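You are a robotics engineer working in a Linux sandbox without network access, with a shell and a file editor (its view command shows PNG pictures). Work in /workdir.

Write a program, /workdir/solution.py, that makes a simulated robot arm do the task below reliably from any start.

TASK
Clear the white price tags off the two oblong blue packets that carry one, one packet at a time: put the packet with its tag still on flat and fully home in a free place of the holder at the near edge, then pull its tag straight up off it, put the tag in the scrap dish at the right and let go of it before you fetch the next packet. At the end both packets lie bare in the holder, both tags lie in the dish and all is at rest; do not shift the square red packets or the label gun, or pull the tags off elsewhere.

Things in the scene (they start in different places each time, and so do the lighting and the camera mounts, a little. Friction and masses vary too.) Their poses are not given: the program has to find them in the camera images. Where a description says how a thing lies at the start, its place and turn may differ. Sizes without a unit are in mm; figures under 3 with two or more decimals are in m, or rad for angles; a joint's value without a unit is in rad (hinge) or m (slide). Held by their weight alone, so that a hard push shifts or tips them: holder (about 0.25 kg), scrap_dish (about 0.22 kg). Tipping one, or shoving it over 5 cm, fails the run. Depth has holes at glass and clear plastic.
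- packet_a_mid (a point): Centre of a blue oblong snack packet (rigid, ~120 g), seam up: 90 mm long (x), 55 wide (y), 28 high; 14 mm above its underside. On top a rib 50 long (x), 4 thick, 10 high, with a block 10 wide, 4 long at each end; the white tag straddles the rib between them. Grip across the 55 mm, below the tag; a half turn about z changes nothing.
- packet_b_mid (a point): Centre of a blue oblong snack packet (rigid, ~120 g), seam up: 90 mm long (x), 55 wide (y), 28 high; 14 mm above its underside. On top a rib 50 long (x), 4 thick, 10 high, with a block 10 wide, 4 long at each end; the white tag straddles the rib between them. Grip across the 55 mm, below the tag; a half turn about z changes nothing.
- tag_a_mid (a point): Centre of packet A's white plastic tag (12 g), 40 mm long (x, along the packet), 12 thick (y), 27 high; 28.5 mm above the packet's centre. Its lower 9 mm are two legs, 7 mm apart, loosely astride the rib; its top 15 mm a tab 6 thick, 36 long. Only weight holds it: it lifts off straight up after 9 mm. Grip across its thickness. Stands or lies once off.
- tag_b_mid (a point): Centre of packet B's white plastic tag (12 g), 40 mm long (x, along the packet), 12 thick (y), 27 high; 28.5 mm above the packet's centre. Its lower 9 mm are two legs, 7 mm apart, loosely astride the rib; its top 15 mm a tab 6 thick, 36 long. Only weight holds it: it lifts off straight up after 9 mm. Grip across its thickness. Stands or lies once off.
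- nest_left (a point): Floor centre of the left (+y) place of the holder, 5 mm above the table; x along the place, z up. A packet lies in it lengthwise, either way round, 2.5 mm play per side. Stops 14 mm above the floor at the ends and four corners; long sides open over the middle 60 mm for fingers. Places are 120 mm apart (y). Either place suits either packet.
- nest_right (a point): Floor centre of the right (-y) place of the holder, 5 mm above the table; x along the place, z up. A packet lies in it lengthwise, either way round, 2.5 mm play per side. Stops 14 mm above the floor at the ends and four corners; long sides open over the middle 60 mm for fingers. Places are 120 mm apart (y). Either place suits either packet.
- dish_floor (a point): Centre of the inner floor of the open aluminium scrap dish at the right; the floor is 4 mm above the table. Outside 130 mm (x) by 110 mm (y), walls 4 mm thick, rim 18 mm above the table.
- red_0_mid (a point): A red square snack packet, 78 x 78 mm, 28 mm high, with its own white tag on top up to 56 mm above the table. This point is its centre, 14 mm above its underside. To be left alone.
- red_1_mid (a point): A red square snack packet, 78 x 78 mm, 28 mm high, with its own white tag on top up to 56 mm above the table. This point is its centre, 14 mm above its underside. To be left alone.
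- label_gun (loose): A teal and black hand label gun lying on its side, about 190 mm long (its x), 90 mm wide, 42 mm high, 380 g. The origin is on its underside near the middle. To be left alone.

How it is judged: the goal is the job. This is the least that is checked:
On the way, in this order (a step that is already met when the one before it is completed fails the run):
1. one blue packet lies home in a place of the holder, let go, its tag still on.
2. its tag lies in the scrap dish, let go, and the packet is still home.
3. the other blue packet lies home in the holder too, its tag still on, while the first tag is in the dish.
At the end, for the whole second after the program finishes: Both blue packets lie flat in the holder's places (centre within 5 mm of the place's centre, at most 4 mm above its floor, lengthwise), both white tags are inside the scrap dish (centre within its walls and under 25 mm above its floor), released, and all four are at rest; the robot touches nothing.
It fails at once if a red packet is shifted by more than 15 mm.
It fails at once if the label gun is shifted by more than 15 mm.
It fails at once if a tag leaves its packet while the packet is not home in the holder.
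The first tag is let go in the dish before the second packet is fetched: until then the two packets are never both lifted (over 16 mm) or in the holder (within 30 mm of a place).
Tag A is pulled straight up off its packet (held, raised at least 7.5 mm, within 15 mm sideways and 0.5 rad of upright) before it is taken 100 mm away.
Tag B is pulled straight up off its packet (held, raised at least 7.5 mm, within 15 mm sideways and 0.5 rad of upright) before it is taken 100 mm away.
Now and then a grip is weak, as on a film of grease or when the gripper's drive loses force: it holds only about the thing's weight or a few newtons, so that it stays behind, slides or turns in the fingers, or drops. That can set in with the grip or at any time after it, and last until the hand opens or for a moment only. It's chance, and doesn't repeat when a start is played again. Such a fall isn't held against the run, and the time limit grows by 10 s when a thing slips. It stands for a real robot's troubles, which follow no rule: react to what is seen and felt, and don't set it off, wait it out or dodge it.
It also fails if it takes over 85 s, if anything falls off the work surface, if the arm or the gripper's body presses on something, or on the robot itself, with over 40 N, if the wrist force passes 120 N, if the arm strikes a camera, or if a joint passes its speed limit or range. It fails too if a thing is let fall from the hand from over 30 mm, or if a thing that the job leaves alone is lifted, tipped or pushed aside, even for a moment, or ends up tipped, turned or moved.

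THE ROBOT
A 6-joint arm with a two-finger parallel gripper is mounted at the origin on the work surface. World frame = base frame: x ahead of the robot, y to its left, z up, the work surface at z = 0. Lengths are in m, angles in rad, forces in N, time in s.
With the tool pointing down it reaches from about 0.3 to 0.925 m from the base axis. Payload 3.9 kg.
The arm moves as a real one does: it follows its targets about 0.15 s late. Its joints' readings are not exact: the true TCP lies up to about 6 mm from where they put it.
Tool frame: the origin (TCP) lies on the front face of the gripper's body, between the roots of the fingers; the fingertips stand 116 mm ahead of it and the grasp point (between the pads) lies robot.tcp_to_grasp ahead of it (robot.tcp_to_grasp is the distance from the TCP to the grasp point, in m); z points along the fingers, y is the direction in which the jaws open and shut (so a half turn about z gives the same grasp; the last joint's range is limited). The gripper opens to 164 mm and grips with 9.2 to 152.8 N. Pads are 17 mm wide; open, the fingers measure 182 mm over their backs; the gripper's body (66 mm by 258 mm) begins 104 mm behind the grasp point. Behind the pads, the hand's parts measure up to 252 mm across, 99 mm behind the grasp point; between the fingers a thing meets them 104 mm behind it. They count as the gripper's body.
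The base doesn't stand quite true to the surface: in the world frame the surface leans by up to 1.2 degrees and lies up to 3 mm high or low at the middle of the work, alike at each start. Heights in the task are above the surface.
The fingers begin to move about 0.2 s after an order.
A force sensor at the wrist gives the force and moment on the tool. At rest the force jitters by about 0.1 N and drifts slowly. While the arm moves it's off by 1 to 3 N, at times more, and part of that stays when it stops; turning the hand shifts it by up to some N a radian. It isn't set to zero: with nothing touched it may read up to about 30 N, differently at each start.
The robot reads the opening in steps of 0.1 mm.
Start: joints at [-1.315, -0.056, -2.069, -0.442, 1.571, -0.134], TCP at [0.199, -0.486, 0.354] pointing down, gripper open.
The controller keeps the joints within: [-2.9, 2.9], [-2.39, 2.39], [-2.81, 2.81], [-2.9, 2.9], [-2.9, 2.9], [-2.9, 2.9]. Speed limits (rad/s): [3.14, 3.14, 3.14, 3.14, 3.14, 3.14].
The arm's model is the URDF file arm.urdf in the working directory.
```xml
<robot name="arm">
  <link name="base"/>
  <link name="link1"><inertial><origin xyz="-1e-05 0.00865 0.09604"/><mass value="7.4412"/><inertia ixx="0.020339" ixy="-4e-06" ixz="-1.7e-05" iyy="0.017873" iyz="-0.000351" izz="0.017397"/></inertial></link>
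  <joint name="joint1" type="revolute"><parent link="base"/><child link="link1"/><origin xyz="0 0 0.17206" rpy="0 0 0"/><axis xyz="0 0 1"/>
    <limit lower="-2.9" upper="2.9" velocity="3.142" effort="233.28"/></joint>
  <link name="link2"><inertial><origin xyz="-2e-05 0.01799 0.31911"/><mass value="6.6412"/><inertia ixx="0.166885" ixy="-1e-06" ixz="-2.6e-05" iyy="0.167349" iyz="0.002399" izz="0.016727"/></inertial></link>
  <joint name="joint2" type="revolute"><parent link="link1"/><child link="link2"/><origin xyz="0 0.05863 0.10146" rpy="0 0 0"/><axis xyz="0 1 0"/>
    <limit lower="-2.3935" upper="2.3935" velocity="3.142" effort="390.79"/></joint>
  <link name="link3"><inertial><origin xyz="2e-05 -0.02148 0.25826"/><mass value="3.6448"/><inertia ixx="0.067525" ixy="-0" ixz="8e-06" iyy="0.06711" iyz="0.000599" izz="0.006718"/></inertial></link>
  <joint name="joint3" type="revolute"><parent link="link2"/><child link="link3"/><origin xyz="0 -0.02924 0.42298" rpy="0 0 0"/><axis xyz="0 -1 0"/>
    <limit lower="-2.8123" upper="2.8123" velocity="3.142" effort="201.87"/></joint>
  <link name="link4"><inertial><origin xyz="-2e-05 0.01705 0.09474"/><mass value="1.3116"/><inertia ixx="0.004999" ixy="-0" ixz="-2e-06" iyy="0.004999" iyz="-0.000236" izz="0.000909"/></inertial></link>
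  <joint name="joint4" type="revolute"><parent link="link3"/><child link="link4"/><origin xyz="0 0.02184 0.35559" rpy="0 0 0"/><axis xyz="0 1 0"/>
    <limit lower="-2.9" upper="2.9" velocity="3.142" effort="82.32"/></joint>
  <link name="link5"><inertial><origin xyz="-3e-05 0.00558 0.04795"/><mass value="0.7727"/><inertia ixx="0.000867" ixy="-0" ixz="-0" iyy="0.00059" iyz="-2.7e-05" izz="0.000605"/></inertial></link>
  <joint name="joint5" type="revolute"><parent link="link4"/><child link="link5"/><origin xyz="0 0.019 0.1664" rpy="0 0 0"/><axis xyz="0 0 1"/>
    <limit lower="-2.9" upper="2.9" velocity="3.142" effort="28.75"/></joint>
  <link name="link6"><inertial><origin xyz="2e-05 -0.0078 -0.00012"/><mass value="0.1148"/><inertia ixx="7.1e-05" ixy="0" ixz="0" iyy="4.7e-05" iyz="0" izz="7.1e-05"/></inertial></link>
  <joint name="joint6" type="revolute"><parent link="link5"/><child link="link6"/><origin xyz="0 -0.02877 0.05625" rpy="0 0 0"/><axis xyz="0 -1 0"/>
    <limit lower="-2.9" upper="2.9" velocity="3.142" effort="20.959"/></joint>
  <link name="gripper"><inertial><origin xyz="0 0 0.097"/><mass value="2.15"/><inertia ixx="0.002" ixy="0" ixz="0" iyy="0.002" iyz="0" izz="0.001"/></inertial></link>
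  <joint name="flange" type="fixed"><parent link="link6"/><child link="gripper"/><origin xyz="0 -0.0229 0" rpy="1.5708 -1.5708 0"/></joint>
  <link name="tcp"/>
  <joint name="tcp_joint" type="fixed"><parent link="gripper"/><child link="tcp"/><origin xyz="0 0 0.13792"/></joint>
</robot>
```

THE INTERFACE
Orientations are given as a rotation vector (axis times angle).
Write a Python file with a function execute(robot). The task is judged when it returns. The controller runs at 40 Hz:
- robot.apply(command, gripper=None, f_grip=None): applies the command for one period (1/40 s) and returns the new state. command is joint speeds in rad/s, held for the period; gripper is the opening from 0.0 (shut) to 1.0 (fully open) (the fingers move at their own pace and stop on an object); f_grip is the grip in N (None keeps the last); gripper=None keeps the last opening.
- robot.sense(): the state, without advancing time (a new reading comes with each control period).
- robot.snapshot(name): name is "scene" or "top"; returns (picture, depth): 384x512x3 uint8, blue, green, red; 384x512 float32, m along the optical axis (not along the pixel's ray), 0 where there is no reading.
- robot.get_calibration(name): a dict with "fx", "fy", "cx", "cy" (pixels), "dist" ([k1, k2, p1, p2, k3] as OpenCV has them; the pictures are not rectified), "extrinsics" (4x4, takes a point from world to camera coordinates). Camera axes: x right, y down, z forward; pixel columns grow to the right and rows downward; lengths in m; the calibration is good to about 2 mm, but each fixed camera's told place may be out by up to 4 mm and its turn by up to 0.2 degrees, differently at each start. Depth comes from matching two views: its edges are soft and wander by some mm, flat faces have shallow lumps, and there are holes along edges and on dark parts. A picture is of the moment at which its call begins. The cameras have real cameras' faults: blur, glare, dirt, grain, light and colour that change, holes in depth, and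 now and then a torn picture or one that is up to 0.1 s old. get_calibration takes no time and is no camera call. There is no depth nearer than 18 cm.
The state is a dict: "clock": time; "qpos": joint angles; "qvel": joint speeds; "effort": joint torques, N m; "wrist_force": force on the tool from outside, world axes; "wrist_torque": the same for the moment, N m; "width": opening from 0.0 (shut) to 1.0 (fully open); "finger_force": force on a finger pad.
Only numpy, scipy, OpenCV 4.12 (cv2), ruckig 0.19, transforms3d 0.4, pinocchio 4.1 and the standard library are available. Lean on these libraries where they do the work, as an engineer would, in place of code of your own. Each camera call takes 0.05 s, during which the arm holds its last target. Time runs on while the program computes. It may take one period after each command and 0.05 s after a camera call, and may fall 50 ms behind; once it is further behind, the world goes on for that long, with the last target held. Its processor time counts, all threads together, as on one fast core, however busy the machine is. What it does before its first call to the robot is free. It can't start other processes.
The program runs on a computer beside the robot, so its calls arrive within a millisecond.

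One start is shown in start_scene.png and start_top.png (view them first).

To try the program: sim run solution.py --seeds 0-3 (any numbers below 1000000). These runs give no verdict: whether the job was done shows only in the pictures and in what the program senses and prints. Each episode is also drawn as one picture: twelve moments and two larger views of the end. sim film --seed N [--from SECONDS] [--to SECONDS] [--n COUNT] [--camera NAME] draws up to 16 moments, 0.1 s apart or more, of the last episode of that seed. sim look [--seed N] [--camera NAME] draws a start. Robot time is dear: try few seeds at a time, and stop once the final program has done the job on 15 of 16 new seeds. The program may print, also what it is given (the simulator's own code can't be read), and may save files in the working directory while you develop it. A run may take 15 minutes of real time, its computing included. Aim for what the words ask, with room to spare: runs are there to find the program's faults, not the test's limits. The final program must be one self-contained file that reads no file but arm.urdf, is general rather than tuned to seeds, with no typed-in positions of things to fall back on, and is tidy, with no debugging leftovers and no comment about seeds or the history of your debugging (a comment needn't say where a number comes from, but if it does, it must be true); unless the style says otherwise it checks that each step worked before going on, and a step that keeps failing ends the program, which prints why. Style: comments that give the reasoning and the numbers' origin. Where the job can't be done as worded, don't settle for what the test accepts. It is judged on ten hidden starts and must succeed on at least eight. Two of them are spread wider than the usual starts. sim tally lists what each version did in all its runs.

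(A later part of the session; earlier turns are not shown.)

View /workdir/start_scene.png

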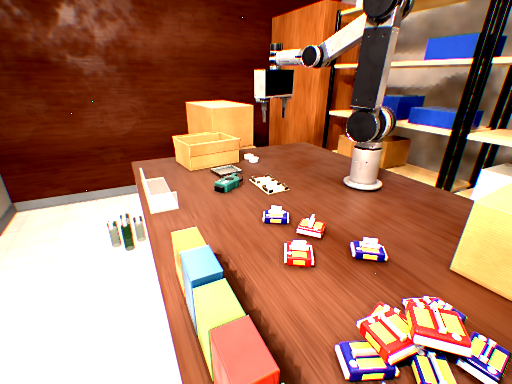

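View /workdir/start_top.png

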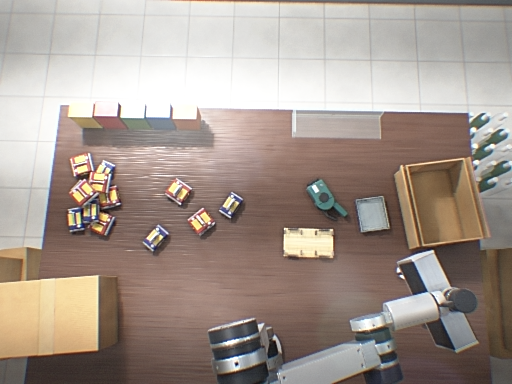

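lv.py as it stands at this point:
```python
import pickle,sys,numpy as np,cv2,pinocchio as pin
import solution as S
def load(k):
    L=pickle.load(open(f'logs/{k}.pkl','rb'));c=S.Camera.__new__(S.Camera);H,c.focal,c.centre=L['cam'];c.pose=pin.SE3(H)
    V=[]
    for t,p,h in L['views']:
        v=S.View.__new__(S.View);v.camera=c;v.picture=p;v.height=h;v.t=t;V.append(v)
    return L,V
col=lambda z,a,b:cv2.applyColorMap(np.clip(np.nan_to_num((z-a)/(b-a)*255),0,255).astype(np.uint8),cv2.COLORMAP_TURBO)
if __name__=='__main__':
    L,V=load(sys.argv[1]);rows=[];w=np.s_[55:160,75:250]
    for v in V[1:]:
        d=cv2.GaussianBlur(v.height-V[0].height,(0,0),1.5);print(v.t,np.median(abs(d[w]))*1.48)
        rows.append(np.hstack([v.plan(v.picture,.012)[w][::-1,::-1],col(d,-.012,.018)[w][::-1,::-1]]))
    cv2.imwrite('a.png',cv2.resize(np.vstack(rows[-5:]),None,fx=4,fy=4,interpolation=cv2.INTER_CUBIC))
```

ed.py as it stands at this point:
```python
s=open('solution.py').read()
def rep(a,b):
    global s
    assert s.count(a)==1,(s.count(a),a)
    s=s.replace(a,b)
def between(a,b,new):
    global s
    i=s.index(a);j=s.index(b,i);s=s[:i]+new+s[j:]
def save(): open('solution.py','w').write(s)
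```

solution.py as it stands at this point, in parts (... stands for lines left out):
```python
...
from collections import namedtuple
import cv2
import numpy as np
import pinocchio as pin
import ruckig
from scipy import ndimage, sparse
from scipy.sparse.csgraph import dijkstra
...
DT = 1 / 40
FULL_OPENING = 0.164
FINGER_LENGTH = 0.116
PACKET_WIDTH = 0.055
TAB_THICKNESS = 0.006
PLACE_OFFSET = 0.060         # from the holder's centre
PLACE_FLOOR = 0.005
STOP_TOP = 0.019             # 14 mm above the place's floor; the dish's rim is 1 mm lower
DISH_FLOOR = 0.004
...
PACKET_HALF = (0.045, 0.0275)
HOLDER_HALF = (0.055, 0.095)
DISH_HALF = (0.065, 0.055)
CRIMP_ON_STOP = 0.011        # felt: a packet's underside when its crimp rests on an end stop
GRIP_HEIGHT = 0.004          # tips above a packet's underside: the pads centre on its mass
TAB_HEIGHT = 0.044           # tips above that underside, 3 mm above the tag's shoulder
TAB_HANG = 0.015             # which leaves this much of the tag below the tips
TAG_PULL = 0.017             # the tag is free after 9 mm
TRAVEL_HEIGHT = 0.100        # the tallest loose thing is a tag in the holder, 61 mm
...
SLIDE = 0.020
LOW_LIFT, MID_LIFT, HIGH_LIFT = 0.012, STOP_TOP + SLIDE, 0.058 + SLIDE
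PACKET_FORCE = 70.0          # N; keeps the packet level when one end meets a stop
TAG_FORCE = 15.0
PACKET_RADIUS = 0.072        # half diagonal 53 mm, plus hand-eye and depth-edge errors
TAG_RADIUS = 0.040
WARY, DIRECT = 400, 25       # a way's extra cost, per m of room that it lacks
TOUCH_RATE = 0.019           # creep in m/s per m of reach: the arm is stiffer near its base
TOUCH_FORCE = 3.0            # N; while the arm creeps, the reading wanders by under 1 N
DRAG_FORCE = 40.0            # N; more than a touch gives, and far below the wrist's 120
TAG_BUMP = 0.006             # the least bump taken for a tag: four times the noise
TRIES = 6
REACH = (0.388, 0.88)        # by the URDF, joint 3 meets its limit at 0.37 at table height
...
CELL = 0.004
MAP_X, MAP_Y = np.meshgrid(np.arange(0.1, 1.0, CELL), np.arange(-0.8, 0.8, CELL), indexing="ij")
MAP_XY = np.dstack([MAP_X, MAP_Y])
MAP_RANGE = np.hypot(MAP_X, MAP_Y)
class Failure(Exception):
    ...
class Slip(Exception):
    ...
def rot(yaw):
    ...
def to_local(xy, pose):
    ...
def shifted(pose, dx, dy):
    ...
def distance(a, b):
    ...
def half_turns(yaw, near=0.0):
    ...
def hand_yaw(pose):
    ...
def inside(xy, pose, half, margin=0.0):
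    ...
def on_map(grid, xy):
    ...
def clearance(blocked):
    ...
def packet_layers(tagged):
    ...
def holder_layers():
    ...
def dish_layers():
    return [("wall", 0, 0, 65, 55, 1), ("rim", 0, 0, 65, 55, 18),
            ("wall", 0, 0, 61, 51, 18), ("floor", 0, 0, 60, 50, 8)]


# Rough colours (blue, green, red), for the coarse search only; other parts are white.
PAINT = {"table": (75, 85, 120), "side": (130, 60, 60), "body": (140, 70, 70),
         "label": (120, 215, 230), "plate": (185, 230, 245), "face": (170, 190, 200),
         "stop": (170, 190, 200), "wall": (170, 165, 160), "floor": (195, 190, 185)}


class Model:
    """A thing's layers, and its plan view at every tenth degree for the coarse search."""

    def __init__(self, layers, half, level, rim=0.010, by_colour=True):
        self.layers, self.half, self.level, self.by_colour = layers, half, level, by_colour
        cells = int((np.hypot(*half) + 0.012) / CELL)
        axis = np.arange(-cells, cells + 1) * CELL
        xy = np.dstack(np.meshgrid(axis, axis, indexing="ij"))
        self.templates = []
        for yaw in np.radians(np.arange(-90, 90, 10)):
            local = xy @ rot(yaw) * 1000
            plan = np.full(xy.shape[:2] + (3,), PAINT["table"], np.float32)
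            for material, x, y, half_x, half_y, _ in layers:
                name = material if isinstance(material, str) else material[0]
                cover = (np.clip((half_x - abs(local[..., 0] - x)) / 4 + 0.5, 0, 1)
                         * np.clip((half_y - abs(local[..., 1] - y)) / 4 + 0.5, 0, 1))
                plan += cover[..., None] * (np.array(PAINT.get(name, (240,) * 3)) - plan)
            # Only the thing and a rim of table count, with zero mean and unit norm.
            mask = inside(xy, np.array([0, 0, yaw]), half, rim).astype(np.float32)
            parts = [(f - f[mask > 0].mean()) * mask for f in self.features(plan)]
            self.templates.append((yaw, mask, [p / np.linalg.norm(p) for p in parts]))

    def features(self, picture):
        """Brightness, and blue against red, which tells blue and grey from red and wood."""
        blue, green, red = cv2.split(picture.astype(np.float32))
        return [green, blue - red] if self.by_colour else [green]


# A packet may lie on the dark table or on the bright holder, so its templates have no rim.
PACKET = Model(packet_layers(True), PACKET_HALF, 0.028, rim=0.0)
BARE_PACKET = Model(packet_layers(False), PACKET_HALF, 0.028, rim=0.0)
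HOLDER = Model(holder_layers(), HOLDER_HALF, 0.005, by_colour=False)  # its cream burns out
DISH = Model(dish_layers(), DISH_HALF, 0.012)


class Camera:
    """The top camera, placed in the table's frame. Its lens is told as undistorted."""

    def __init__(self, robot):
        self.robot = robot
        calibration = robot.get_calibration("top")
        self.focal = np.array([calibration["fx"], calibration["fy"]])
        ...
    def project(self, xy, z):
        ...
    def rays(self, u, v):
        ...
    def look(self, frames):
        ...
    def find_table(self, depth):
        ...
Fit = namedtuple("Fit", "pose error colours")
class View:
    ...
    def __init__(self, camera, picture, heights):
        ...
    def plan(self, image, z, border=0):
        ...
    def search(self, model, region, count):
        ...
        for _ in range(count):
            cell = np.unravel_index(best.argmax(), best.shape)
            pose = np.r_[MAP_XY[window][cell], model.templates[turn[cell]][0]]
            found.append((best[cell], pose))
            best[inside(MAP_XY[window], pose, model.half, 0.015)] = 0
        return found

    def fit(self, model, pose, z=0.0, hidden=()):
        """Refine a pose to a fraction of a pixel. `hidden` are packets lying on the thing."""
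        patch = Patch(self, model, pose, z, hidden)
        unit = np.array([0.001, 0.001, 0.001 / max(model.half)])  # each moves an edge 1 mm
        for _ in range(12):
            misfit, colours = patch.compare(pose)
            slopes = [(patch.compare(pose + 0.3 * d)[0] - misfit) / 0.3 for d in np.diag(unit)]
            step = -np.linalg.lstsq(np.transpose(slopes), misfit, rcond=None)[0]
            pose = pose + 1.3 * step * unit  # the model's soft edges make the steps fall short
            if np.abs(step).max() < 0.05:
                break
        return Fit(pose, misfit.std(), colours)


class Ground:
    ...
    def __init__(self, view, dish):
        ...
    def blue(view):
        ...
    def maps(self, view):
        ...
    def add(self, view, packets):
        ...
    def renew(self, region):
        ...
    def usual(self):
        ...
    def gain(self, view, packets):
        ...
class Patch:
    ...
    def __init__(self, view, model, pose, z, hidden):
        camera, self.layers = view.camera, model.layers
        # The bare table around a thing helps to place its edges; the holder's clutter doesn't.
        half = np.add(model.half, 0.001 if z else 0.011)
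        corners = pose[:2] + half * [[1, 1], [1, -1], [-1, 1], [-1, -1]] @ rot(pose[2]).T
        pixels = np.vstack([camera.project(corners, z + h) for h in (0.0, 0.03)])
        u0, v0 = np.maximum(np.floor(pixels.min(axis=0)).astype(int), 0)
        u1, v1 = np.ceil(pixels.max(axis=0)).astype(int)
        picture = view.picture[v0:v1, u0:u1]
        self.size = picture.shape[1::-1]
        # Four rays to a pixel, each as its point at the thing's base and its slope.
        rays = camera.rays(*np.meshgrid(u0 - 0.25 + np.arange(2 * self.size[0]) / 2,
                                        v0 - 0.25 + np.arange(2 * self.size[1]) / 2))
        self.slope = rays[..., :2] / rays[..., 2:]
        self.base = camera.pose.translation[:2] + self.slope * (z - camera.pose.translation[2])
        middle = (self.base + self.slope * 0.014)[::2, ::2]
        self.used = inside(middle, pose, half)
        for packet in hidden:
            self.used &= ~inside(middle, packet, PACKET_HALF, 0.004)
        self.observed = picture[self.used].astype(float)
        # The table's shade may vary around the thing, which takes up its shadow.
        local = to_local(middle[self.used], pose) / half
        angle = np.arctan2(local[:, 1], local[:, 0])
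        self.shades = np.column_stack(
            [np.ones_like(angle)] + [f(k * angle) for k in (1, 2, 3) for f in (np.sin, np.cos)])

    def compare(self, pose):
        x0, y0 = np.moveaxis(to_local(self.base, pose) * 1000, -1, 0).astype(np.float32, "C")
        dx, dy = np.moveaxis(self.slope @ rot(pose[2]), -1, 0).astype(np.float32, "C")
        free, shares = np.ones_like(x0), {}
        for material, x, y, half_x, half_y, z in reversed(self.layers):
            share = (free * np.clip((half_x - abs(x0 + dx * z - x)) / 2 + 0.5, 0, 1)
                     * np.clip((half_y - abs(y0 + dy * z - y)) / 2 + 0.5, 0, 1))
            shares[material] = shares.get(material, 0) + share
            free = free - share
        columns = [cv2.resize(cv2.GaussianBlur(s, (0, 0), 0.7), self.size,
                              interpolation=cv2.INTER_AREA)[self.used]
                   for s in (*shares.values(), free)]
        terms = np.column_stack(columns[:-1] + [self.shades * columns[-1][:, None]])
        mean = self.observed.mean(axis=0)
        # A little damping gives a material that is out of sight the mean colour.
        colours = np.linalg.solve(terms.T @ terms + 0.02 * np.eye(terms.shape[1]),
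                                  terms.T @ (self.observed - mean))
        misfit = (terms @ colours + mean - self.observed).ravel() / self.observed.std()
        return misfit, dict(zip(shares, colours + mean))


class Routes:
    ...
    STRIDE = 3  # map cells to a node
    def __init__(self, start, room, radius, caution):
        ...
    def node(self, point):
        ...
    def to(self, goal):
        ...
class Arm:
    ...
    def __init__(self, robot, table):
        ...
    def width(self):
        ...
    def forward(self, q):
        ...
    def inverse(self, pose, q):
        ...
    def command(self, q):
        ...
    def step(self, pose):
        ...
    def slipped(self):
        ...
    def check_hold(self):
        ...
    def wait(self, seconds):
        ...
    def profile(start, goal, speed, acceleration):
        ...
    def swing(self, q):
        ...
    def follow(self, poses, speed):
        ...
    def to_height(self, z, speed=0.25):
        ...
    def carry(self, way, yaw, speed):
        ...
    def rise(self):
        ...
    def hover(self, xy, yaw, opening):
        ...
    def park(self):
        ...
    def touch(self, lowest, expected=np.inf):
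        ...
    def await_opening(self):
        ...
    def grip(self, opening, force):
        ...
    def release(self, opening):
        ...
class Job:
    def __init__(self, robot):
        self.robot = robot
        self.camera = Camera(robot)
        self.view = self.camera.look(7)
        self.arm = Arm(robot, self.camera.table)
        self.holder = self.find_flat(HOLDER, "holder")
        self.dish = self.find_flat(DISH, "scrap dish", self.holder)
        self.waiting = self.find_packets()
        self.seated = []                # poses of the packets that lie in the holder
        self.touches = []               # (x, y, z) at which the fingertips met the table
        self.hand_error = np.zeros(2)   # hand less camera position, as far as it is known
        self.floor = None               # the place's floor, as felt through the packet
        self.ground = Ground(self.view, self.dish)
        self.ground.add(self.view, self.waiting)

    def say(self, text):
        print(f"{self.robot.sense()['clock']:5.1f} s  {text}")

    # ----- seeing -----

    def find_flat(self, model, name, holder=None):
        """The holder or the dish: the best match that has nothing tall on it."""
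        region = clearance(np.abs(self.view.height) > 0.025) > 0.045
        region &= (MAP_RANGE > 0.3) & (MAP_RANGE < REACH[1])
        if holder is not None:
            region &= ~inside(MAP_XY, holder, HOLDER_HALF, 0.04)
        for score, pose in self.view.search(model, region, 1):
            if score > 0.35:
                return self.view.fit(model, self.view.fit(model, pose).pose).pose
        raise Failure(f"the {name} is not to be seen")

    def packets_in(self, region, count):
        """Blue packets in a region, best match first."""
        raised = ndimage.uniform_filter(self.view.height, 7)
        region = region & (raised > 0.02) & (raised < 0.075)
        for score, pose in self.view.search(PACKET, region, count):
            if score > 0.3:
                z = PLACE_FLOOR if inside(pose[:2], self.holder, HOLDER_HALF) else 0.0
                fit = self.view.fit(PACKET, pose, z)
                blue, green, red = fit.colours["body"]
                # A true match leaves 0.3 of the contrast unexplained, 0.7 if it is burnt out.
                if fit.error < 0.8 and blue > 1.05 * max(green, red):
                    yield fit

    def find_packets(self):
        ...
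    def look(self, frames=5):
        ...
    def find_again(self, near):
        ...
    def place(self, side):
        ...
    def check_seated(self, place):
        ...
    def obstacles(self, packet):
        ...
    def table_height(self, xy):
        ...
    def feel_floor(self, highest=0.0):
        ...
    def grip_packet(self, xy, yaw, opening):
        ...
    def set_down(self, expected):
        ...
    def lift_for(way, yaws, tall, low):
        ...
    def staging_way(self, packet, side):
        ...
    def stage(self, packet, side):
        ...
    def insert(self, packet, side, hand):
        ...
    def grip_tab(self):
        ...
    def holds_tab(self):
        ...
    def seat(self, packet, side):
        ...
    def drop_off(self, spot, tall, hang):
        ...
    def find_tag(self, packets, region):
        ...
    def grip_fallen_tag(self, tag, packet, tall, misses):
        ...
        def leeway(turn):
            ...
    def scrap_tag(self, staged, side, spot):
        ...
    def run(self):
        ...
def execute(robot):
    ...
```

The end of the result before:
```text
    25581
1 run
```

```bash
cd /workdir; cat > o4.py <<'E'
import pickle,glob,sys,numpy as np,cv2,solution as S
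class R:
    def __init__(s,g):s.g=g;s.i=0
    def get_calibration(s,n):return s.g['top_cal']
    def snapshot(s,n):s.i+=1;return s.g['top'][s.i%len(s.g['top'])]
    def sense(s):return s.g['s']
for f in sorted(glob.glob('d/*.pkl')):
    j=S.Job(R(pickle.load(open(f,'rb'))));v=j.view
    region=(S.clearance(np.abs(v.height)>.025)>.045)&(S.MAP_RANGE>.3)&(S.MAP_RANGE<.88)
    print(f[2:-4],end=' ')
    for m,r in((S.HOLDER,region),(S.DISH,region&~S.inside(S.MAP_XY,j.holder,S.HOLDER_HALF,.04))):
        for a,p in v.search(m,r,2 if m is S.HOLDER else 3):
            ft=v.fit(m,p);print('%.2f/%.2f'%(a,ft.error),ft.pose.round(2) if '25581' in f else '',end=' ')
        print('|',end=' ')
    print()
    if '25581' in f:
        from lv import col
        cv2.imwrite('a.png',cv2.resize(np.hstack([v.plan(v.picture,.01)[40:170,30:220][::-1,::-1],col(v.height,-.01,.03)[40:170,30:220][::-1,::-1]]),None,fx=5,fy=5,interpolation=2))
E
OMP_NUM_THREADS=1 python3 o4.py
```

View /workdir/a.png

```text
g0 0.92/0.29  0.57/0.73  | 0.85/0.36  0.37/0.62  0.32/0.42  | 
g1 0.92/0.25  0.57/0.73  | 0.81/0.31  0.34/0.68  0.28/0.67  | 
g2 0.93/0.22  0.59/0.74  | 0.77/0.25  0.46/0.55  0.38/0.31  | 
g3 0.92/0.28  0.58/0.75  | 0.83/0.29  0.28/0.37  0.25/0.34  | 
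g4 0.95/0.26  0.62/0.69  | 0.76/0.26  0.26/0.22  0.23/0.37  | 
g5 0.87/0.20  0.58/0.72  | 0.77/0.32  0.53/0.57  0.35/0.46  | 
k00559 0.86/0.24  0.59/0.72  | 0.65/0.34  0.25/0.35  0.24/0.44  | 
k01601 0.90/0.31  0.71/0.25  | 0.65/0.28  0.23/0.47  0.16/0.30  | 
k01891 0.88/0.35  0.64/0.68  | 0.72/0.34  0.27/0.47  0.26/0.23  | 
k02248 0.95/0.21  0.66/0.62  | 0.64/0.23  0.51/0.29  0.30/0.51  | 
k03166 0.85/0.35  0.64/0.69  | 0.78/0.27  0.31/0.31  0.25/0.20  | 
k05832 0.94/0.23  0.57/0.71  | 0.80/0.16  0.42/0.61  0.34/0.68  | 
k06921 0.95/0.23  0.62/0.26  | 0.78/0.21  0.37/0.27  0.36/0.15  | 
k08416 0.91/0.23  0.66/0.61  | 0.81/0.27  0.51/0.40  0.46/0.40  | 
k09909 0.76/0.32  0.64/0.55  | 0.74/0.32  0.60/0.37  0.32/0.26  | 
k09928 0.89/0.28  0.73/0.34  | 0.83/0.33  0.57/0.26  0.40/0.32  | 
k13199 0.86/0.27  0.63/0.36  | 0.79/0.35  0.30/0.21  0.28/0.23  | 
k17472 0.84/0.35  0.61/0.70  | 0.61/0.23  0.32/0.15  0.27/0.46  | 
k18668 0.85/0.34  0.65/0.60  | 0.79/0.27  0.51/0.22  0.37/0.28  | 
k19985 0.92/0.27  0.65/0.26  | 0.80/0.23  0.43/0.66  0.35/0.20  | 
k21347 0.86/0.40  0.69/0.58  | 0.84/0.17  0.46/0.12  0.34/0.35  | 
k22919 0.93/0.26  0.62/0.29  | 0.71/0.14  0.40/0.61  0.23/0.59  | 
k25581 0.87/0.24 [ 0.56 -0.13 -0.08] 0.67/0.31 [ 0.59 -0.65 -1.41] | 0.38/0.74 [ 0.4  -0.43 -1.6 ] 0.32/0.37 [ 0.58 -0.66 -1.41] 0.31/0.77 [ 0.61 -0.42 -1.44] | 
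k26146 0.86/0.32  0.62/0.42  | 0.78/0.34  0.31/0.46  0.26/0.19  | 
k28840 0.86/0.28  0.58/0.74  | 0.87/0.32  0.33/0.59  0.31/0.67  | 
k31054 0.91/0.25  0.64/0.71  | 0.85/0.31  0.41/0.31  0.41/0.54  | 
k33523 0.92/0.28  0.55/0.74  | 0.77/0.37  0.29/0.28  0.24/0.29  | 
k41002 0.87/0.25  0.61/0.66  | 0.86/0.22  0.42/0.42  0.39/0.44  | 
k42205 0.86/0.29  0.62/0.24  | 0.77/0.34  0.28/0.26  0.23/0.22  | 
k45905 0.89/0.29  0.74/0.37  | 0.76/0.28  0.37/0.45  0.34/0.53  | 
k84905 0.95/0.24  0.68/0.26  | 0.86/0.29  0.43/0.60  0.30/0.26  |
```

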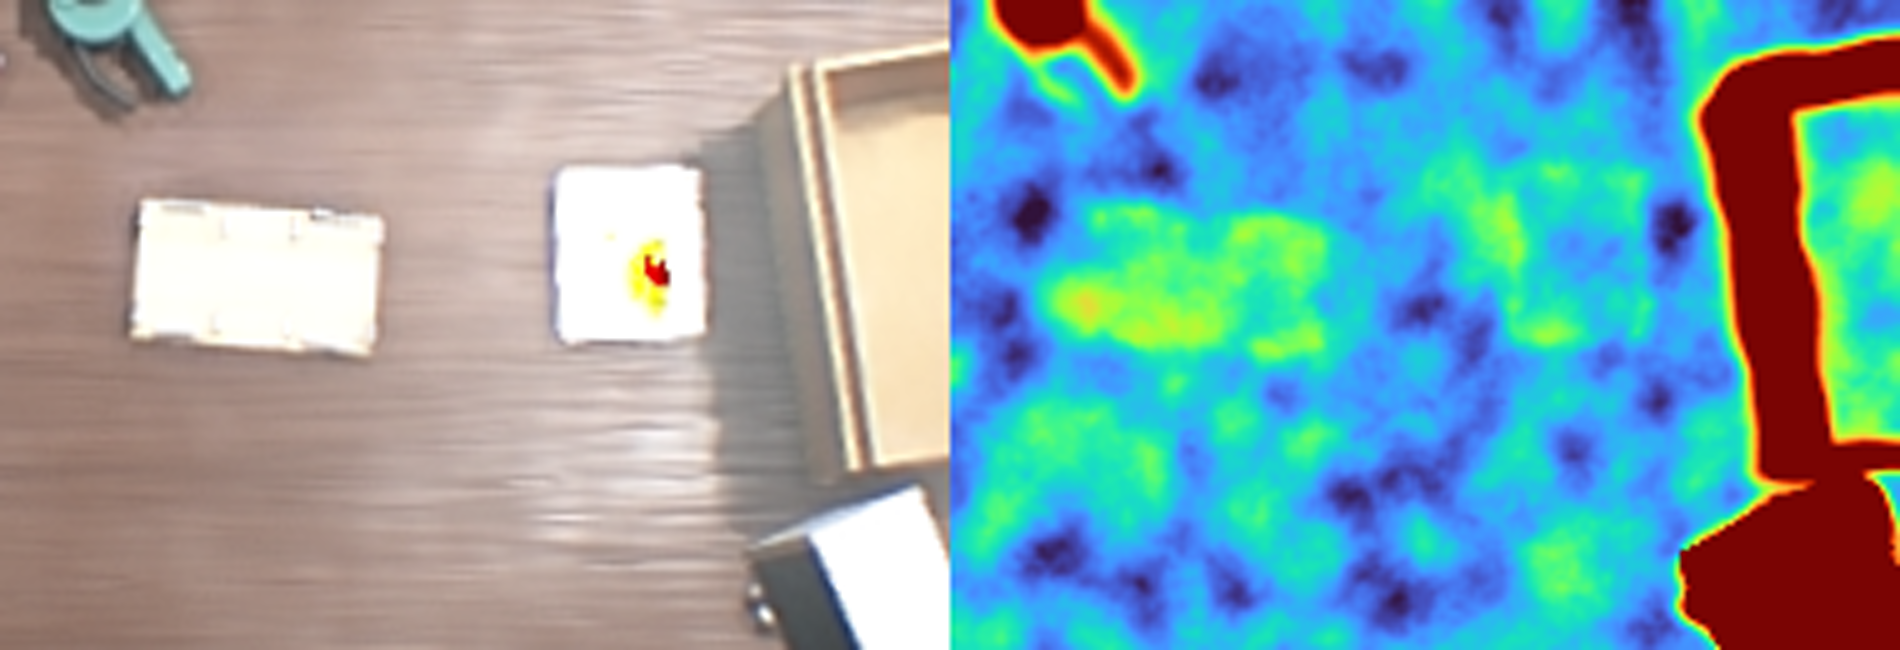

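```bash
cd /workdir; python3 - <<'E'
from ed import *
rep("level, rim=0.010, by_colour=True):\n        self.layers, self.half, self.level, self.by_colour = layers, half, level, by_colour","level, flat):\n        self.layers, self.half, self.level, self.flat = layers, half, level, flat")
rep('''    """A thing's layers, and its plan view at every tenth degree for the coarse search."""
''','''    """A thing's layers, and its plan view at every tenth degree for the coarse search.

    A flat thing is sought by the brightness across its outline, as its face can burn out or
    carry a glare spot. A packet is sought by its face alone, as it may lie on the dark table
    or on the bright holder.
    """
''')
between("            # Only the thing and a rim","            parts = [(f - f[mask",'''            pose = np.array([0, 0, yaw])
            mask = inside(xy, pose, half)
            if flat:
                mask = inside(xy, pose, half, 0.010) & ~inside(xy, pose, half, -0.018)
            mask = mask.astype(np.float32)
''')
rep("return [green, blue - red] if self.by_colour else [green]","return [green] if self.flat else [green, blue - red]")
rep('"""Brightness, and blue against red, which tells blue and grey from red and wood."""','"""Brightness; for a packet also blue against red."""')
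between("# A packet may lie on the dark table or on the bright holder, so","class Camera",'''PACKET = Model(packet_layers(True), PACKET_HALF, 0.028, flat=False)
BARE_PACKET = Model(packet_layers(False), PACKET_HALF, 0.028, flat=False)
HOLDER = Model(holder_layers(), HOLDER_HALF, 0.005, flat=True)
DISH = Model(dish_layers(), DISH_HALF, 0.012, flat=True)


''')
rep('''        for packet in hidden:
            self.used''','''        if model.flat:  # the stops lie within 26 mm of the holder's outline
            self.used &= ~inside(middle, pose, model.half, -0.026)
        for packet in hidden:
            self.used''')
rep('''    def fit(self, model, pose''','''    def weakest_edge(self, model, pose):
        """By what share the thing is brighter than the table, at the poorest of its sides."""
        plan = self.plan(self.picture, model.level).mean(axis=-1) + 5.0
        local, steps = to_local(MAP_XY, pose), []
        for axis in (0, 1):
            abreast = np.abs(local[..., 1 - axis]) < model.half[1 - axis] - 0.005
            for sign in (1, -1):
                beyond = sign * local[..., axis] - model.half[axis]
                within, without = (np.median(plan[abreast & (np.abs(beyond - offset) < 0.003)])
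                                   for offset in (-0.007, 0.007))
                steps.append(1 - without / within)
        return min(steps)

    def fit(self, model, pose''')
between('''        for score, pose in self.view.search(model, region, 1):''','''    def packets_in''','''        matches = []
        for score, pose in self.view.search(model, region, 3):
            # The dish is nearly square, so the coarse search may be a quarter turn out.
            for turn in (0.0, np.pi / 2) if model is DISH else (0.0,):
                fitted = self.view.fit(model, pose + [0, 0, turn]).pose
                edge = self.view.weakest_edge(model, fitted)
                if score > 0.35 and edge > 0.02:
                    matches.append((score + edge, fitted))
        if not matches:
            raise Failure(f"the {name} is not to be seen")
        return self.view.fit(model, max(matches, key=lambda match: match[0])[1]).pose

''')
save()
E
cat > o4.py <<'E'
import pickle,glob,sys,time,numpy as np,cv2,solution as S
cv2.setNumThreads(1)
class R:
    def __init__(s,g):s.g=g;s.i=0
    def get_calibration(s,n):return s.g['top_cal']
    def snapshot(s,n):s.i+=1;return s.g['top'][s.i%len(s.g['top'])]
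    def sense(s):return s.g['s']
o=S.View.search
def se(self,m,r,c):
    f=o(self,m,r,c)
    if m.flat:print('|',[round(float(a),2) for a,p in f],end=' ')
    return f
S.View.search=se
w=S.View.weakest_edge
def we(s,m,p):
    e=w(s,m,p);print('%.2f'%e,end=' ');return e
S.View.weakest_edge=we
for f in sorted(glob.glob('d/*.pkl')):
    print(f[2:-4],end=' ');t=time.time();j=S.Job(R(pickle.load(open(f,'rb'))));print(j.holder.round(4),j.dish.round(2),'%.1f'%(time.time()-t))
E
OMP_NUM_THREADS=1 python3 o4.py
```

```text
g0 | [0.91, 0.59, 0.47] 0.63 -0.06 -0.05 | [0.82, 0.42, 0.39] 0.44 -0.16 -0.08 -0.27 0.03 0.01 [ 0.4532 -0.0151 -0.1649] [ 0.59 -0.34 -0.17] 1.3
g1 | [0.9, 0.59, 0.48] 0.54 0.06 0.01 | [0.83, 0.46, 0.43] 0.49 -0.08 0.00 0.01 0.00 -0.07 [ 0.4462 -0.2045  0.0349] [ 0.5  -0.41 -0.14] 1.3
g2 | [0.92, 0.6, 0.5] 0.41 0.02 -0.03 | [0.79, 0.46, 0.44] 0.62 -0.00 0.01 -0.05 0.00 -0.01 [ 0.5052 -0.0659 -0.1929] [ 0.6  -0.34  0.09] 1.3
g3 | [0.91, 0.62, 0.45] 0.52 0.04 0.01 | [0.84, 0.53, 0.49] 0.57 -0.12 0.01 0.02 0.00 0.01 [ 0.4768 -0.0504  0.181 ] [ 0.57 -0.27 -0.04] 1.2
g4 | [0.94, 0.67, 0.44] 0.55 -0.03 0.00 | [0.88, 0.4, 0.39] 0.55 0.06 nan 0.00 0.00 -0.07 [ 0.4924 -0.0242 -0.1739] [ 0.49 -0.42 -0.14] 1.3
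g5 | [0.82, 0.62, 0.46] 0.53 0.06 0.02 | [0.89, 0.48, 0.43] 0.44 0.00 0.01 -0.03 -0.04 -0.04 [ 0.5221 -0.0373 -0.0913] [ 0.38 -0.3  -0.19] 1.4
k00559 | [0.81, 0.61, 0.49] 0.62 0.03 -0.00 | [0.84, 0.48, 0.43] 0.54 0.05 -0.00 -0.01 -0.07 -1.51 [ 0.5286 -0.1753 -0.0938] [ 0.38 -0.4  -0.04] 1.3
k01601 | [0.88, 0.67, 0.66] 0.61 0.08 -0.05 | [0.83, 0.65, 0.62] 0.53 -0.19 -0.01 -0.01 0.00 -0.07 [ 0.5985  0.0318 -0.1836] [ 0.59 -0.35  0.18] 1.2
k01891 | [0.85, 0.65, 0.56] 0.51 0.02 0.01 | [0.72, 0.57, 0.53] 0.38 -0.10 -0.02 -0.03 0.00 -0.05 [ 0.5238 -0.0601  0.1454] [ 0.48 -0.37  0.09] 1.2
k02248 | [0.93, 0.68, 0.58] 0.61 -0.01 0.01 | [0.88, 0.56, 0.45] 0.52 -0.06 0.02 -0.01 0.02 0.02 [ 0.5537 -0.0133  0.0065] [ 0.41 -0.28  0.2 ] 1.2
k03166 | [0.83, 0.68, 0.48] 0.54 0.04 0.02 | [0.81, 0.46, 0.42] 0.51 -0.01 0.00 0.02 -0.00 -0.46 [ 0.4561 -0.132  -0.0501] [ 0.43 -0.32 -0.06] 1.2
k05832 | [0.91, 0.6, 0.43] 0.50 -0.04 0.00 | [0.89, 0.49, 0.4] 0.57 0.03 -0.01 -0.14 -0.00 -0.00 [ 0.4233 -0.053  -0.1456] [ 0.48 -0.36  0.14] 1.1
k06921 | [0.93, 0.59, 0.58] 0.59 0.07 0.01 | [0.82, 0.59, 0.53] 0.32 0.01 -0.01 0.00 0.01 -0.05 [ 0.4311 -0.0274 -0.1578] [ 0.48 -0.38 -0.12] 1.1
k08416 | [0.87, 0.65, 0.56] 0.50 0.01 -0.00 | [0.86, 0.63, 0.53] 0.37 -0.09 0.00 -0.05 0.00 -0.06 [ 0.5428 -0.0828 -0.064 ] [ 0.48 -0.44  0.15] 1.1
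k09909 | [0.72, 0.64, 0.53] 0.05 -0.04 -0.02 | [0.82, 0.58, 0.5] 0.27 -0.07 0.02 0.01 0.00 0.00 [ 0.3996 -0.1448 -0.1819] [ 0.57 -0.42 -0.15] 1.2
k09928 | [0.84, 0.63, 0.61] 0.56 0.09 0.01 | [0.82, 0.52, 0.51] 0.40 0.09 -0.02 -0.17 0.03 0.04 [ 0.57   -0.0149  0.0586] [ 0.59 -0.4   0.13] 1.2
k13199 | [0.82, 0.63, 0.52] 0.55 0.05 0.07 | [0.81, 0.67, 0.42] 0.30 -0.13 0.03 0.01 0.01 -0.01 [ 0.4461 -0.1202 -0.1049] [ 0.58 -0.38  0.13] 1.2
k17472 | [0.79, 0.66, 0.54] 0.59 0.03 0.00 | [0.86, 0.52, 0.44] 0.62 -0.09 -0.00 -0.00 -0.00 -0.17 [0.484  0.0041 0.0867] [ 0.53 -0.35 -0.13] 1.1
k18668 | [0.78, 0.67, 0.59] 0.32 0.02 0.02 | [0.84, 0.64, 0.6] 0.47 -0.24 0.00 -0.07 -0.00 -0.01 [ 0.4812 -0.2463 -0.0523] [ 0.4  -0.44  0.12] 1.2
k19985 | [0.9, 0.63, 0.59] 0.50 0.06 -0.00 | [0.86, 0.64, 0.56] 0.43 0.00 -0.01 0.00 0.00 0.00 [ 0.5015 -0.0839 -0.1811] [ 0.5  -0.27 -0.06] 1.1
k21347 | [0.84, 0.71, 0.51] 0.17 -0.06 0.01 | [0.85, 0.47, 0.44] 0.29 -0.09 0.01 -0.01 -0.00 -0.06 [ 0.3994 -0.1921 -0.1691] [ 0.51 -0.41  0.03] 1.2
k22919 | [0.92, 0.64, 0.58] 0.61 0.04 -0.02 | [0.91, 0.62, 0.54] 0.56 -0.19 0.00 0.01 -0.00 -0.08 [ 0.4612 -0.0249 -0.1713] [ 0.4  -0.28  0.02] 1.1
k25581 | [0.82, 0.69, 0.61] 0.35 0.07 0.00 | [0.82, 0.64, 0.53] 0.19 -0.04 -0.01 -0.01 -0.00 -0.04 [ 0.5577 -0.1275 -0.0771] [ 0.57 -0.43  0.03] 1.0
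k26146 | [0.82, 0.62, 0.55] 0.49 0.00 -0.00 | [0.78, 0.57, 0.45] 0.32 -0.12 -0.01 0.01 0.03 -1.12 [ 0.4543 -0.0712 -0.0643] [ 0.61 -0.38 -0.12] 1.1
k28840 | [0.81, 0.62, 0.41] 0.52 0.00 0.00 | [0.87, 0.41, 0.41] 0.48 -0.12 -0.00 -0.43 0.02 -0.28 [ 0.4954 -0.0401 -0.0955] [ 0.5  -0.24 -0.2 ] 1.2
k31054 | [0.88, 0.66, 0.42] 0.46 0.00 0.00 | [0.84, 0.44, 0.43] 0.41 0.01 -0.03 -0.02 -0.01 -0.01 [ 0.4394 -0.0857 -0.0528] [ 0.54 -0.37  0.04] 1.1
k33523 | [0.91, 0.57, 0.47] 0.66 -0.05 0.01 | [0.87, 0.5, 0.4] 0.51 0.08 0.01 -0.03 -0.03 -0.15 [ 0.5009 -0.1578  0.0038] [ 0.47 -0.41 -0.16] 1.1
k41002 | [0.83, 0.65, 0.47] 0.38 -0.00 -0.04 | [0.89, 0.51, 0.4] 0.44 0.00 -0.07 -0.28 0.00 -0.06 [ 0.5165 -0.0889  0.108 ] [ 0.48 -0.43  0.16] 1.2
k42205 | [0.82, 0.63, 0.56] 0.78 -0.00 0.01 | [0.79, 0.53, 0.38] 0.63 -0.14 0.03 -0.01 0.00 -0.02 [ 0.4857 -0.0822  0.1094] [ 0.48 -0.35 -0.06] 1.2
k45905 | [0.86, 0.66, 0.57] 0.42 0.00 -0.03 | [0.84, 0.52, 0.5] 0.24 -0.11 -0.00 -0.04 0.00 0.00 [ 0.5559 -0.1229 -0.1308] [ 0.58 -0.33 -0.16] 1.1
k84905 | [0.93, 0.65, 0.62] 0.54 0.02 0.08 | [0.87, 0.65, 0.43] 0.38 -0.16 0.01 0.00 -0.01 -0.03 [ 0.548   0.0068 -0.1656] [ 0.56 -0.23 -0.16] 1.1
numpy/_core/fromnumeric.py:3860: RuntimeWarning: Mean of empty slice.
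  return _methods._mean(a, axis=axis, dtype=dtype,
numpy/_core/_methods.py:144: RuntimeWarning: invalid value encountered in scalar divide
  ret = ret.dtype.type(ret / rcount)
```

```bash
cd /workdir; python3 - <<'E'
from ed import *
rep('''        self.holder = self.find_flat(HOLDER, "holder")
        self.dish = self.find_flat(DISH, "scrap dish", self.holder)
''','''        self.dish = self.find_flat(DISH, "scrap dish")
        self.holder = self.find_flat(HOLDER, "holder", self.dish)
''')
between("    def find_flat(","    def packets_in",'''    def find_flat(self, model, name, dish=None):
        """The dish or the holder: the best match that has nothing tall on it."""
        region = clearance(np.abs(self.view.height) > 0.025) > 0.045
        region &= (MAP_RANGE > 0.3) & (MAP_RANGE < REACH[1])
        region &= ndimage.binary_erosion(np.ones_like(region), iterations=30)  # all on the map
        if dish is not None:
            region &= ~inside(MAP_XY, dish, DISH_HALF, 0.04)
        matches = []
        for score, pose in self.view.search(model, region, 4):
            # The dish is nearly square, so the coarse search may be a quarter turn out.
            for turn in (0.0, np.pi / 2) if model is DISH else (0.0,):
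                fitted = self.view.fit(model, pose + [0, 0, turn]).pose
                # A true match reaches about 1.3, in glare 0.75; a chance one about 0.6.
                worth = score + self.view.weakest_edge(model, fitted)
                if worth > 0.68:
                    matches.append((worth, fitted))
        if not matches:
            raise Failure(f"the {name} is not to be seen")
        return self.view.fit(model, max(matches, key=lambda match: match[0])[1]).pose

''')
rep("step = -np.linalg.lstsq(np.transpose(slopes), misfit, rcond=None)[0]","step = np.clip(-np.linalg.lstsq(np.transpose(slopes), misfit, rcond=None)[0], -2, 2)")
rep(".ravel() / self.observed.std()",".ravel() / (self.observed.std() + 0.1)")
save()
E
OMP_NUM_THREADS=1 python3 o4.py; OMP_NUM_THREADS=1 python3 off.py | grep -c lift
```

```text
g0 | [0.82, 0.7, 0.42, 0.39] 0.44 -0.16 0.02 -0.23 -0.08 -0.27 0.03 0.01 | [0.91, 0.47, 0.4, 0.4] 0.63 -0.05 -0.06 0.01 [ 0.4532 -0.0151 -0.1649] [ 0.59 -0.34 -0.17] 1.3
g1 | [0.83, 0.7, 0.46, 0.43] 0.49 -0.08 -0.01 -0.10 0.00 0.01 0.00 -0.07 | [0.9, 0.43, 0.41, 0.4] 0.54 0.01 -0.01 0.01 [ 0.4462 -0.2045  0.0349] [ 0.5  -0.41 -0.14] 1.3
g2 | [0.79, 0.71, 0.46, 0.42] 0.62 -0.00 -0.00 -0.10 0.01 -0.05 -0.02 -0.28 | [0.92, 0.5, 0.43, 0.42] 0.41 -0.03 -0.03 0.00 [ 0.5052 -0.0659 -0.1929] [ 0.6  -0.34  0.09] 1.3
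g3 | [0.84, 0.7, 0.53, 0.49] 0.57 -0.12 -0.10 -0.25 0.01 0.02 0.00 0.01 | [0.91, 0.45, 0.44, 0.34] 0.52 0.01 -0.03 -0.01 [ 0.4768 -0.0504  0.181 ] [ 0.57 -0.27 -0.04] 1.3
g4 | [0.88, 0.73, 0.39, 0.39] 0.55 0.06 0.01 -0.10 0.00 -0.04 -0.02 -0.13 | [0.94, 0.44, 0.39, 0.35] 0.55 0.00 0.01 -0.03 [ 0.4924 -0.0242 -0.1739] [ 0.49 -0.42 -0.14] 1.3
g5 | [0.89, 0.66, 0.48, 0.42] 0.44 0.00 -0.00 -0.23 0.01 -0.03 0.04 -0.02 | [0.82, 0.46, 0.42, 0.41] 0.53 0.02 -0.03 -0.07 [ 0.5221 -0.0373 -0.0912] [ 0.38 -0.3  -0.19] 1.4
k00559 | [0.84, 0.64, 0.48, 0.43] 0.54 0.05 0.00 -0.03 -0.00 -0.01 -0.07 -1.51 | [0.81, 0.49, 0.4, 0.39] 0.62 -0.00 -0.06 0.01 [ 0.5286 -0.1753 -0.0938] [ 0.38 -0.4  -0.04] 1.3
k01601 | [0.83, 0.67, 0.65, 0.62] 0.53 -0.19 -0.11 -0.17 -0.01 -0.01 0.00 -0.07 | [0.88, 0.67, 0.44, 0.39] 0.61 0.08 0.01 0.00 [ 0.5985  0.0318 -0.1836] [ 0.59 -0.35  0.18] 1.3
k01891 | [0.72, 0.66, 0.57, 0.53] 0.38 -0.10 -0.00 -0.07 -0.02 -0.03 0.00 -0.05 | [0.85, 0.56, 0.38, 0.38] 0.51 0.01 -0.07 0.01 [ 0.5238 -0.0601  0.1454] [ 0.48 -0.37  0.09] 1.3
k02248 | [0.88, 0.74, 0.56, 0.45] 0.52 -0.06 -0.04 -0.37 0.02 -0.01 0.02 0.02 | [0.93, 0.58, 0.44, 0.35] 0.61 0.01 -0.00 0.01 [ 0.5537 -0.0133  0.0065] [ 0.41 -0.28  0.2 ] 1.3
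k03166 | [0.81, 0.74, 0.46, 0.42] 0.51 -0.01 0.06 -0.15 0.00 0.02 -0.00 -0.46 | [0.83, 0.47, 0.39, 0.37] 0.54 0.00 0.01 -0.07 [ 0.4561 -0.132  -0.0501] [ 0.43 -0.32 -0.06] 1.3
k05832 | [0.89, 0.72, 0.49, 0.41] 0.57 0.03 -0.00 -0.12 -0.01 -0.14 -0.00 -0.18 | [0.91, 0.43, 0.38, 0.37] 0.50 0.00 -0.00 0.00 [ 0.4233 -0.053  -0.1453] [ 0.48 -0.36  0.14] 1.2
k06921 | [0.82, 0.71, 0.57, 0.53] 0.32 0.01 -0.01 -0.06 0.00 -0.11 0.01 -0.05 | [0.93, 0.58, 0.41, 0.38] 0.59 0.01 0.01 -0.50 [ 0.4311 -0.0274 -0.1578] [ 0.48 -0.38 -0.12] 1.2
k08416 | [0.86, 0.71, 0.63, 0.53] 0.37 -0.09 0.00 -0.20 0.00 -0.05 0.00 -0.06 | [0.87, 0.56, 0.38, 0.37] 0.50 -0.00 -0.01 0.02 [ 0.5428 -0.0828 -0.064 ] [ 0.48 -0.44  0.15] 1.2
k09909 | [0.82, 0.62, 0.58, 0.5] 0.27 -0.07 0.00 -0.01 0.02 0.01 0.00 0.00 | [0.72, 0.53, 0.39, 0.38] 0.05 -0.02 0.00 0.00 [ 0.3996 -0.1447 -0.1823] [ 0.57 -0.42 -0.15] 1.2
k09928 | [0.82, 0.72, 0.51, 0.42] 0.40 0.09 -0.07 -0.13 0.03 0.04 0.01 -0.04 | [0.84, 0.5, 0.39, 0.38] 0.56 0.02 -0.04 0.02 [ 0.57   -0.0149  0.0586] [ 0.59 -0.4   0.13] 1.3
k13199 | [0.81, 0.66, 0.46, 0.42] 0.30 -0.13 -0.04 -0.06 0.00 0.01 -0.04 -0.01 | [0.82, 0.45, 0.36, 0.36] 0.55 0.01 -0.02 0.00 [ 0.4461 -0.1202 -0.1049] [ 0.58 -0.38  0.13] 1.2
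k17472 | [0.86, 0.67, 0.52, 0.44] 0.62 -0.09 -0.06 -0.25 -0.00 -0.00 -0.00 -0.17 | [0.79, 0.54, 0.36, 0.35] 0.59 0.00 -0.01 0.00 [0.484  0.0041 0.0867] [ 0.53 -0.35 -0.13] 1.2
k18668 | [0.84, 0.66, 0.64, 0.6] 0.47 -0.24 -0.02 0.02 0.00 -0.07 -0.00 -0.01 | [0.78, 0.59, 0.45, 0.44] 0.32 0.02 0.01 0.01 [ 0.4812 -0.2463 -0.0523] [ 0.4  -0.44  0.12] 1.2
k19985 | [0.86, 0.73, 0.64, 0.56] 0.43 0.00 0.01 -0.02 -0.01 0.00 0.00 0.00 | [0.9, 0.59, 0.43, 0.36] 0.50 -0.00 -0.02 0.04 [ 0.5015 -0.0839 -0.1811] [ 0.5  -0.27 -0.06] 1.2
k21347 | [0.85, 0.71, 0.47, 0.44] 0.29 -0.09 0.00 -0.08 0.01 -0.01 -0.00 -0.06 | [0.84, 0.5, 0.43, 0.41] 0.17 0.00 0.00 0.01 [ 0.3994 -0.1921 -0.1691] [ 0.51 -0.41  0.03] 1.3
k22919 | [0.91, 0.7, 0.62, 0.54] 0.56 -0.19 -0.03 -0.25 0.00 0.01 -0.00 -0.08 | [0.92, 0.58, 0.4, 0.39] 0.61 -0.02 -0.02 -0.00 [ 0.4612 -0.0249 -0.1713] [ 0.4  -0.28  0.02] 1.3
k25581 | [0.82, 0.7, 0.64, 0.53] 0.19 -0.04 -0.00 -0.06 -0.01 -0.01 -0.00 -0.04 | [0.82, 0.61, 0.48, 0.4] 0.35 0.00 0.01 -0.01 [ 0.5577 -0.1275 -0.0771] [ 0.57 -0.43  0.03] 1.2
k26146 | [0.78, 0.7, 0.56, 0.45] 0.32 -0.12 0.00 -0.12 0.01 -0.05 0.03 -1.12 | [0.82, 0.55, 0.46, 0.39] 0.49 -0.00 0.02 0.00 [ 0.4543 -0.0712 -0.0643] [ 0.61 -0.38 -0.12] 1.2
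k28840 | [0.87, 0.63, 0.41, 0.38] 0.48 -0.12 -0.00 -0.17 0.02 -0.28 0.02 0.00 | [0.81, 0.37, 0.36, 0.35] 0.52 -0.08 0.02 0.00 [ 0.4954 -0.0401 -0.0955] [ 0.5  -0.24 -0.2 ] 1.2
k31054 | [0.84, 0.7, 0.44, 0.42] 0.41 0.01 0.02 -0.16 -0.03 -0.02 -0.00 -0.03 | [0.88, 0.42, 0.4, 0.4] 0.46 0.00 0.01 -0.01 [ 0.4394 -0.0857 -0.0528] [ 0.54 -0.37  0.04] 1.2
k33523 | [0.87, 0.72, 0.5, 0.42] 0.51 0.08 0.08 -0.08 0.01 -0.03 0.03 -0.22 | [0.91, 0.47, 0.43, 0.39] 0.66 0.01 0.01 0.01 [ 0.5009 -0.1578  0.0038] [ 0.47 -0.41 -0.16] 1.2
k41002 | [0.89, 0.7, 0.51, 0.4] 0.44 0.00 0.01 -0.13 -0.07 -0.28 0.00 -0.06 | [0.83, 0.47, 0.43, 0.41] 0.38 -0.04 0.00 -0.01 [ 0.5165 -0.089   0.1077] [ 0.48 -0.43  0.16] 1.2
k42205 | [0.79, 0.66, 0.53, 0.39] 0.63 -0.14 -0.10 -0.27 0.03 -0.01 0.00 -0.44 | [0.82, 0.56, 0.37, 0.34] 0.78 0.01 0.02 -0.04 [ 0.4857 -0.0822  0.1094] [ 0.48 -0.35 -0.06] 1.2
k45905 | [0.84, 0.68, 0.52, 0.5] 0.24 -0.11 0.00 -0.21 -0.00 -0.04 0.00 0.00 | [0.86, 0.66, 0.46, 0.45] 0.42 0.00 0.01 -0.01 [ 0.5559 -0.1229 -0.1307] [ 0.58 -0.33 -0.16] 1.2
k84905 | [0.87, 0.75, 0.51, 0.43] 0.38 -0.16 -0.01 -0.16 0.01 0.00 -0.01 -0.03 | [0.93, 0.47, 0.39, 0.38] 0.54 0.01 0.00 0.02 [ 0.548   0.0068 -0.1656] [ 0.56 -0.23 -0.16] 1.2
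31
```

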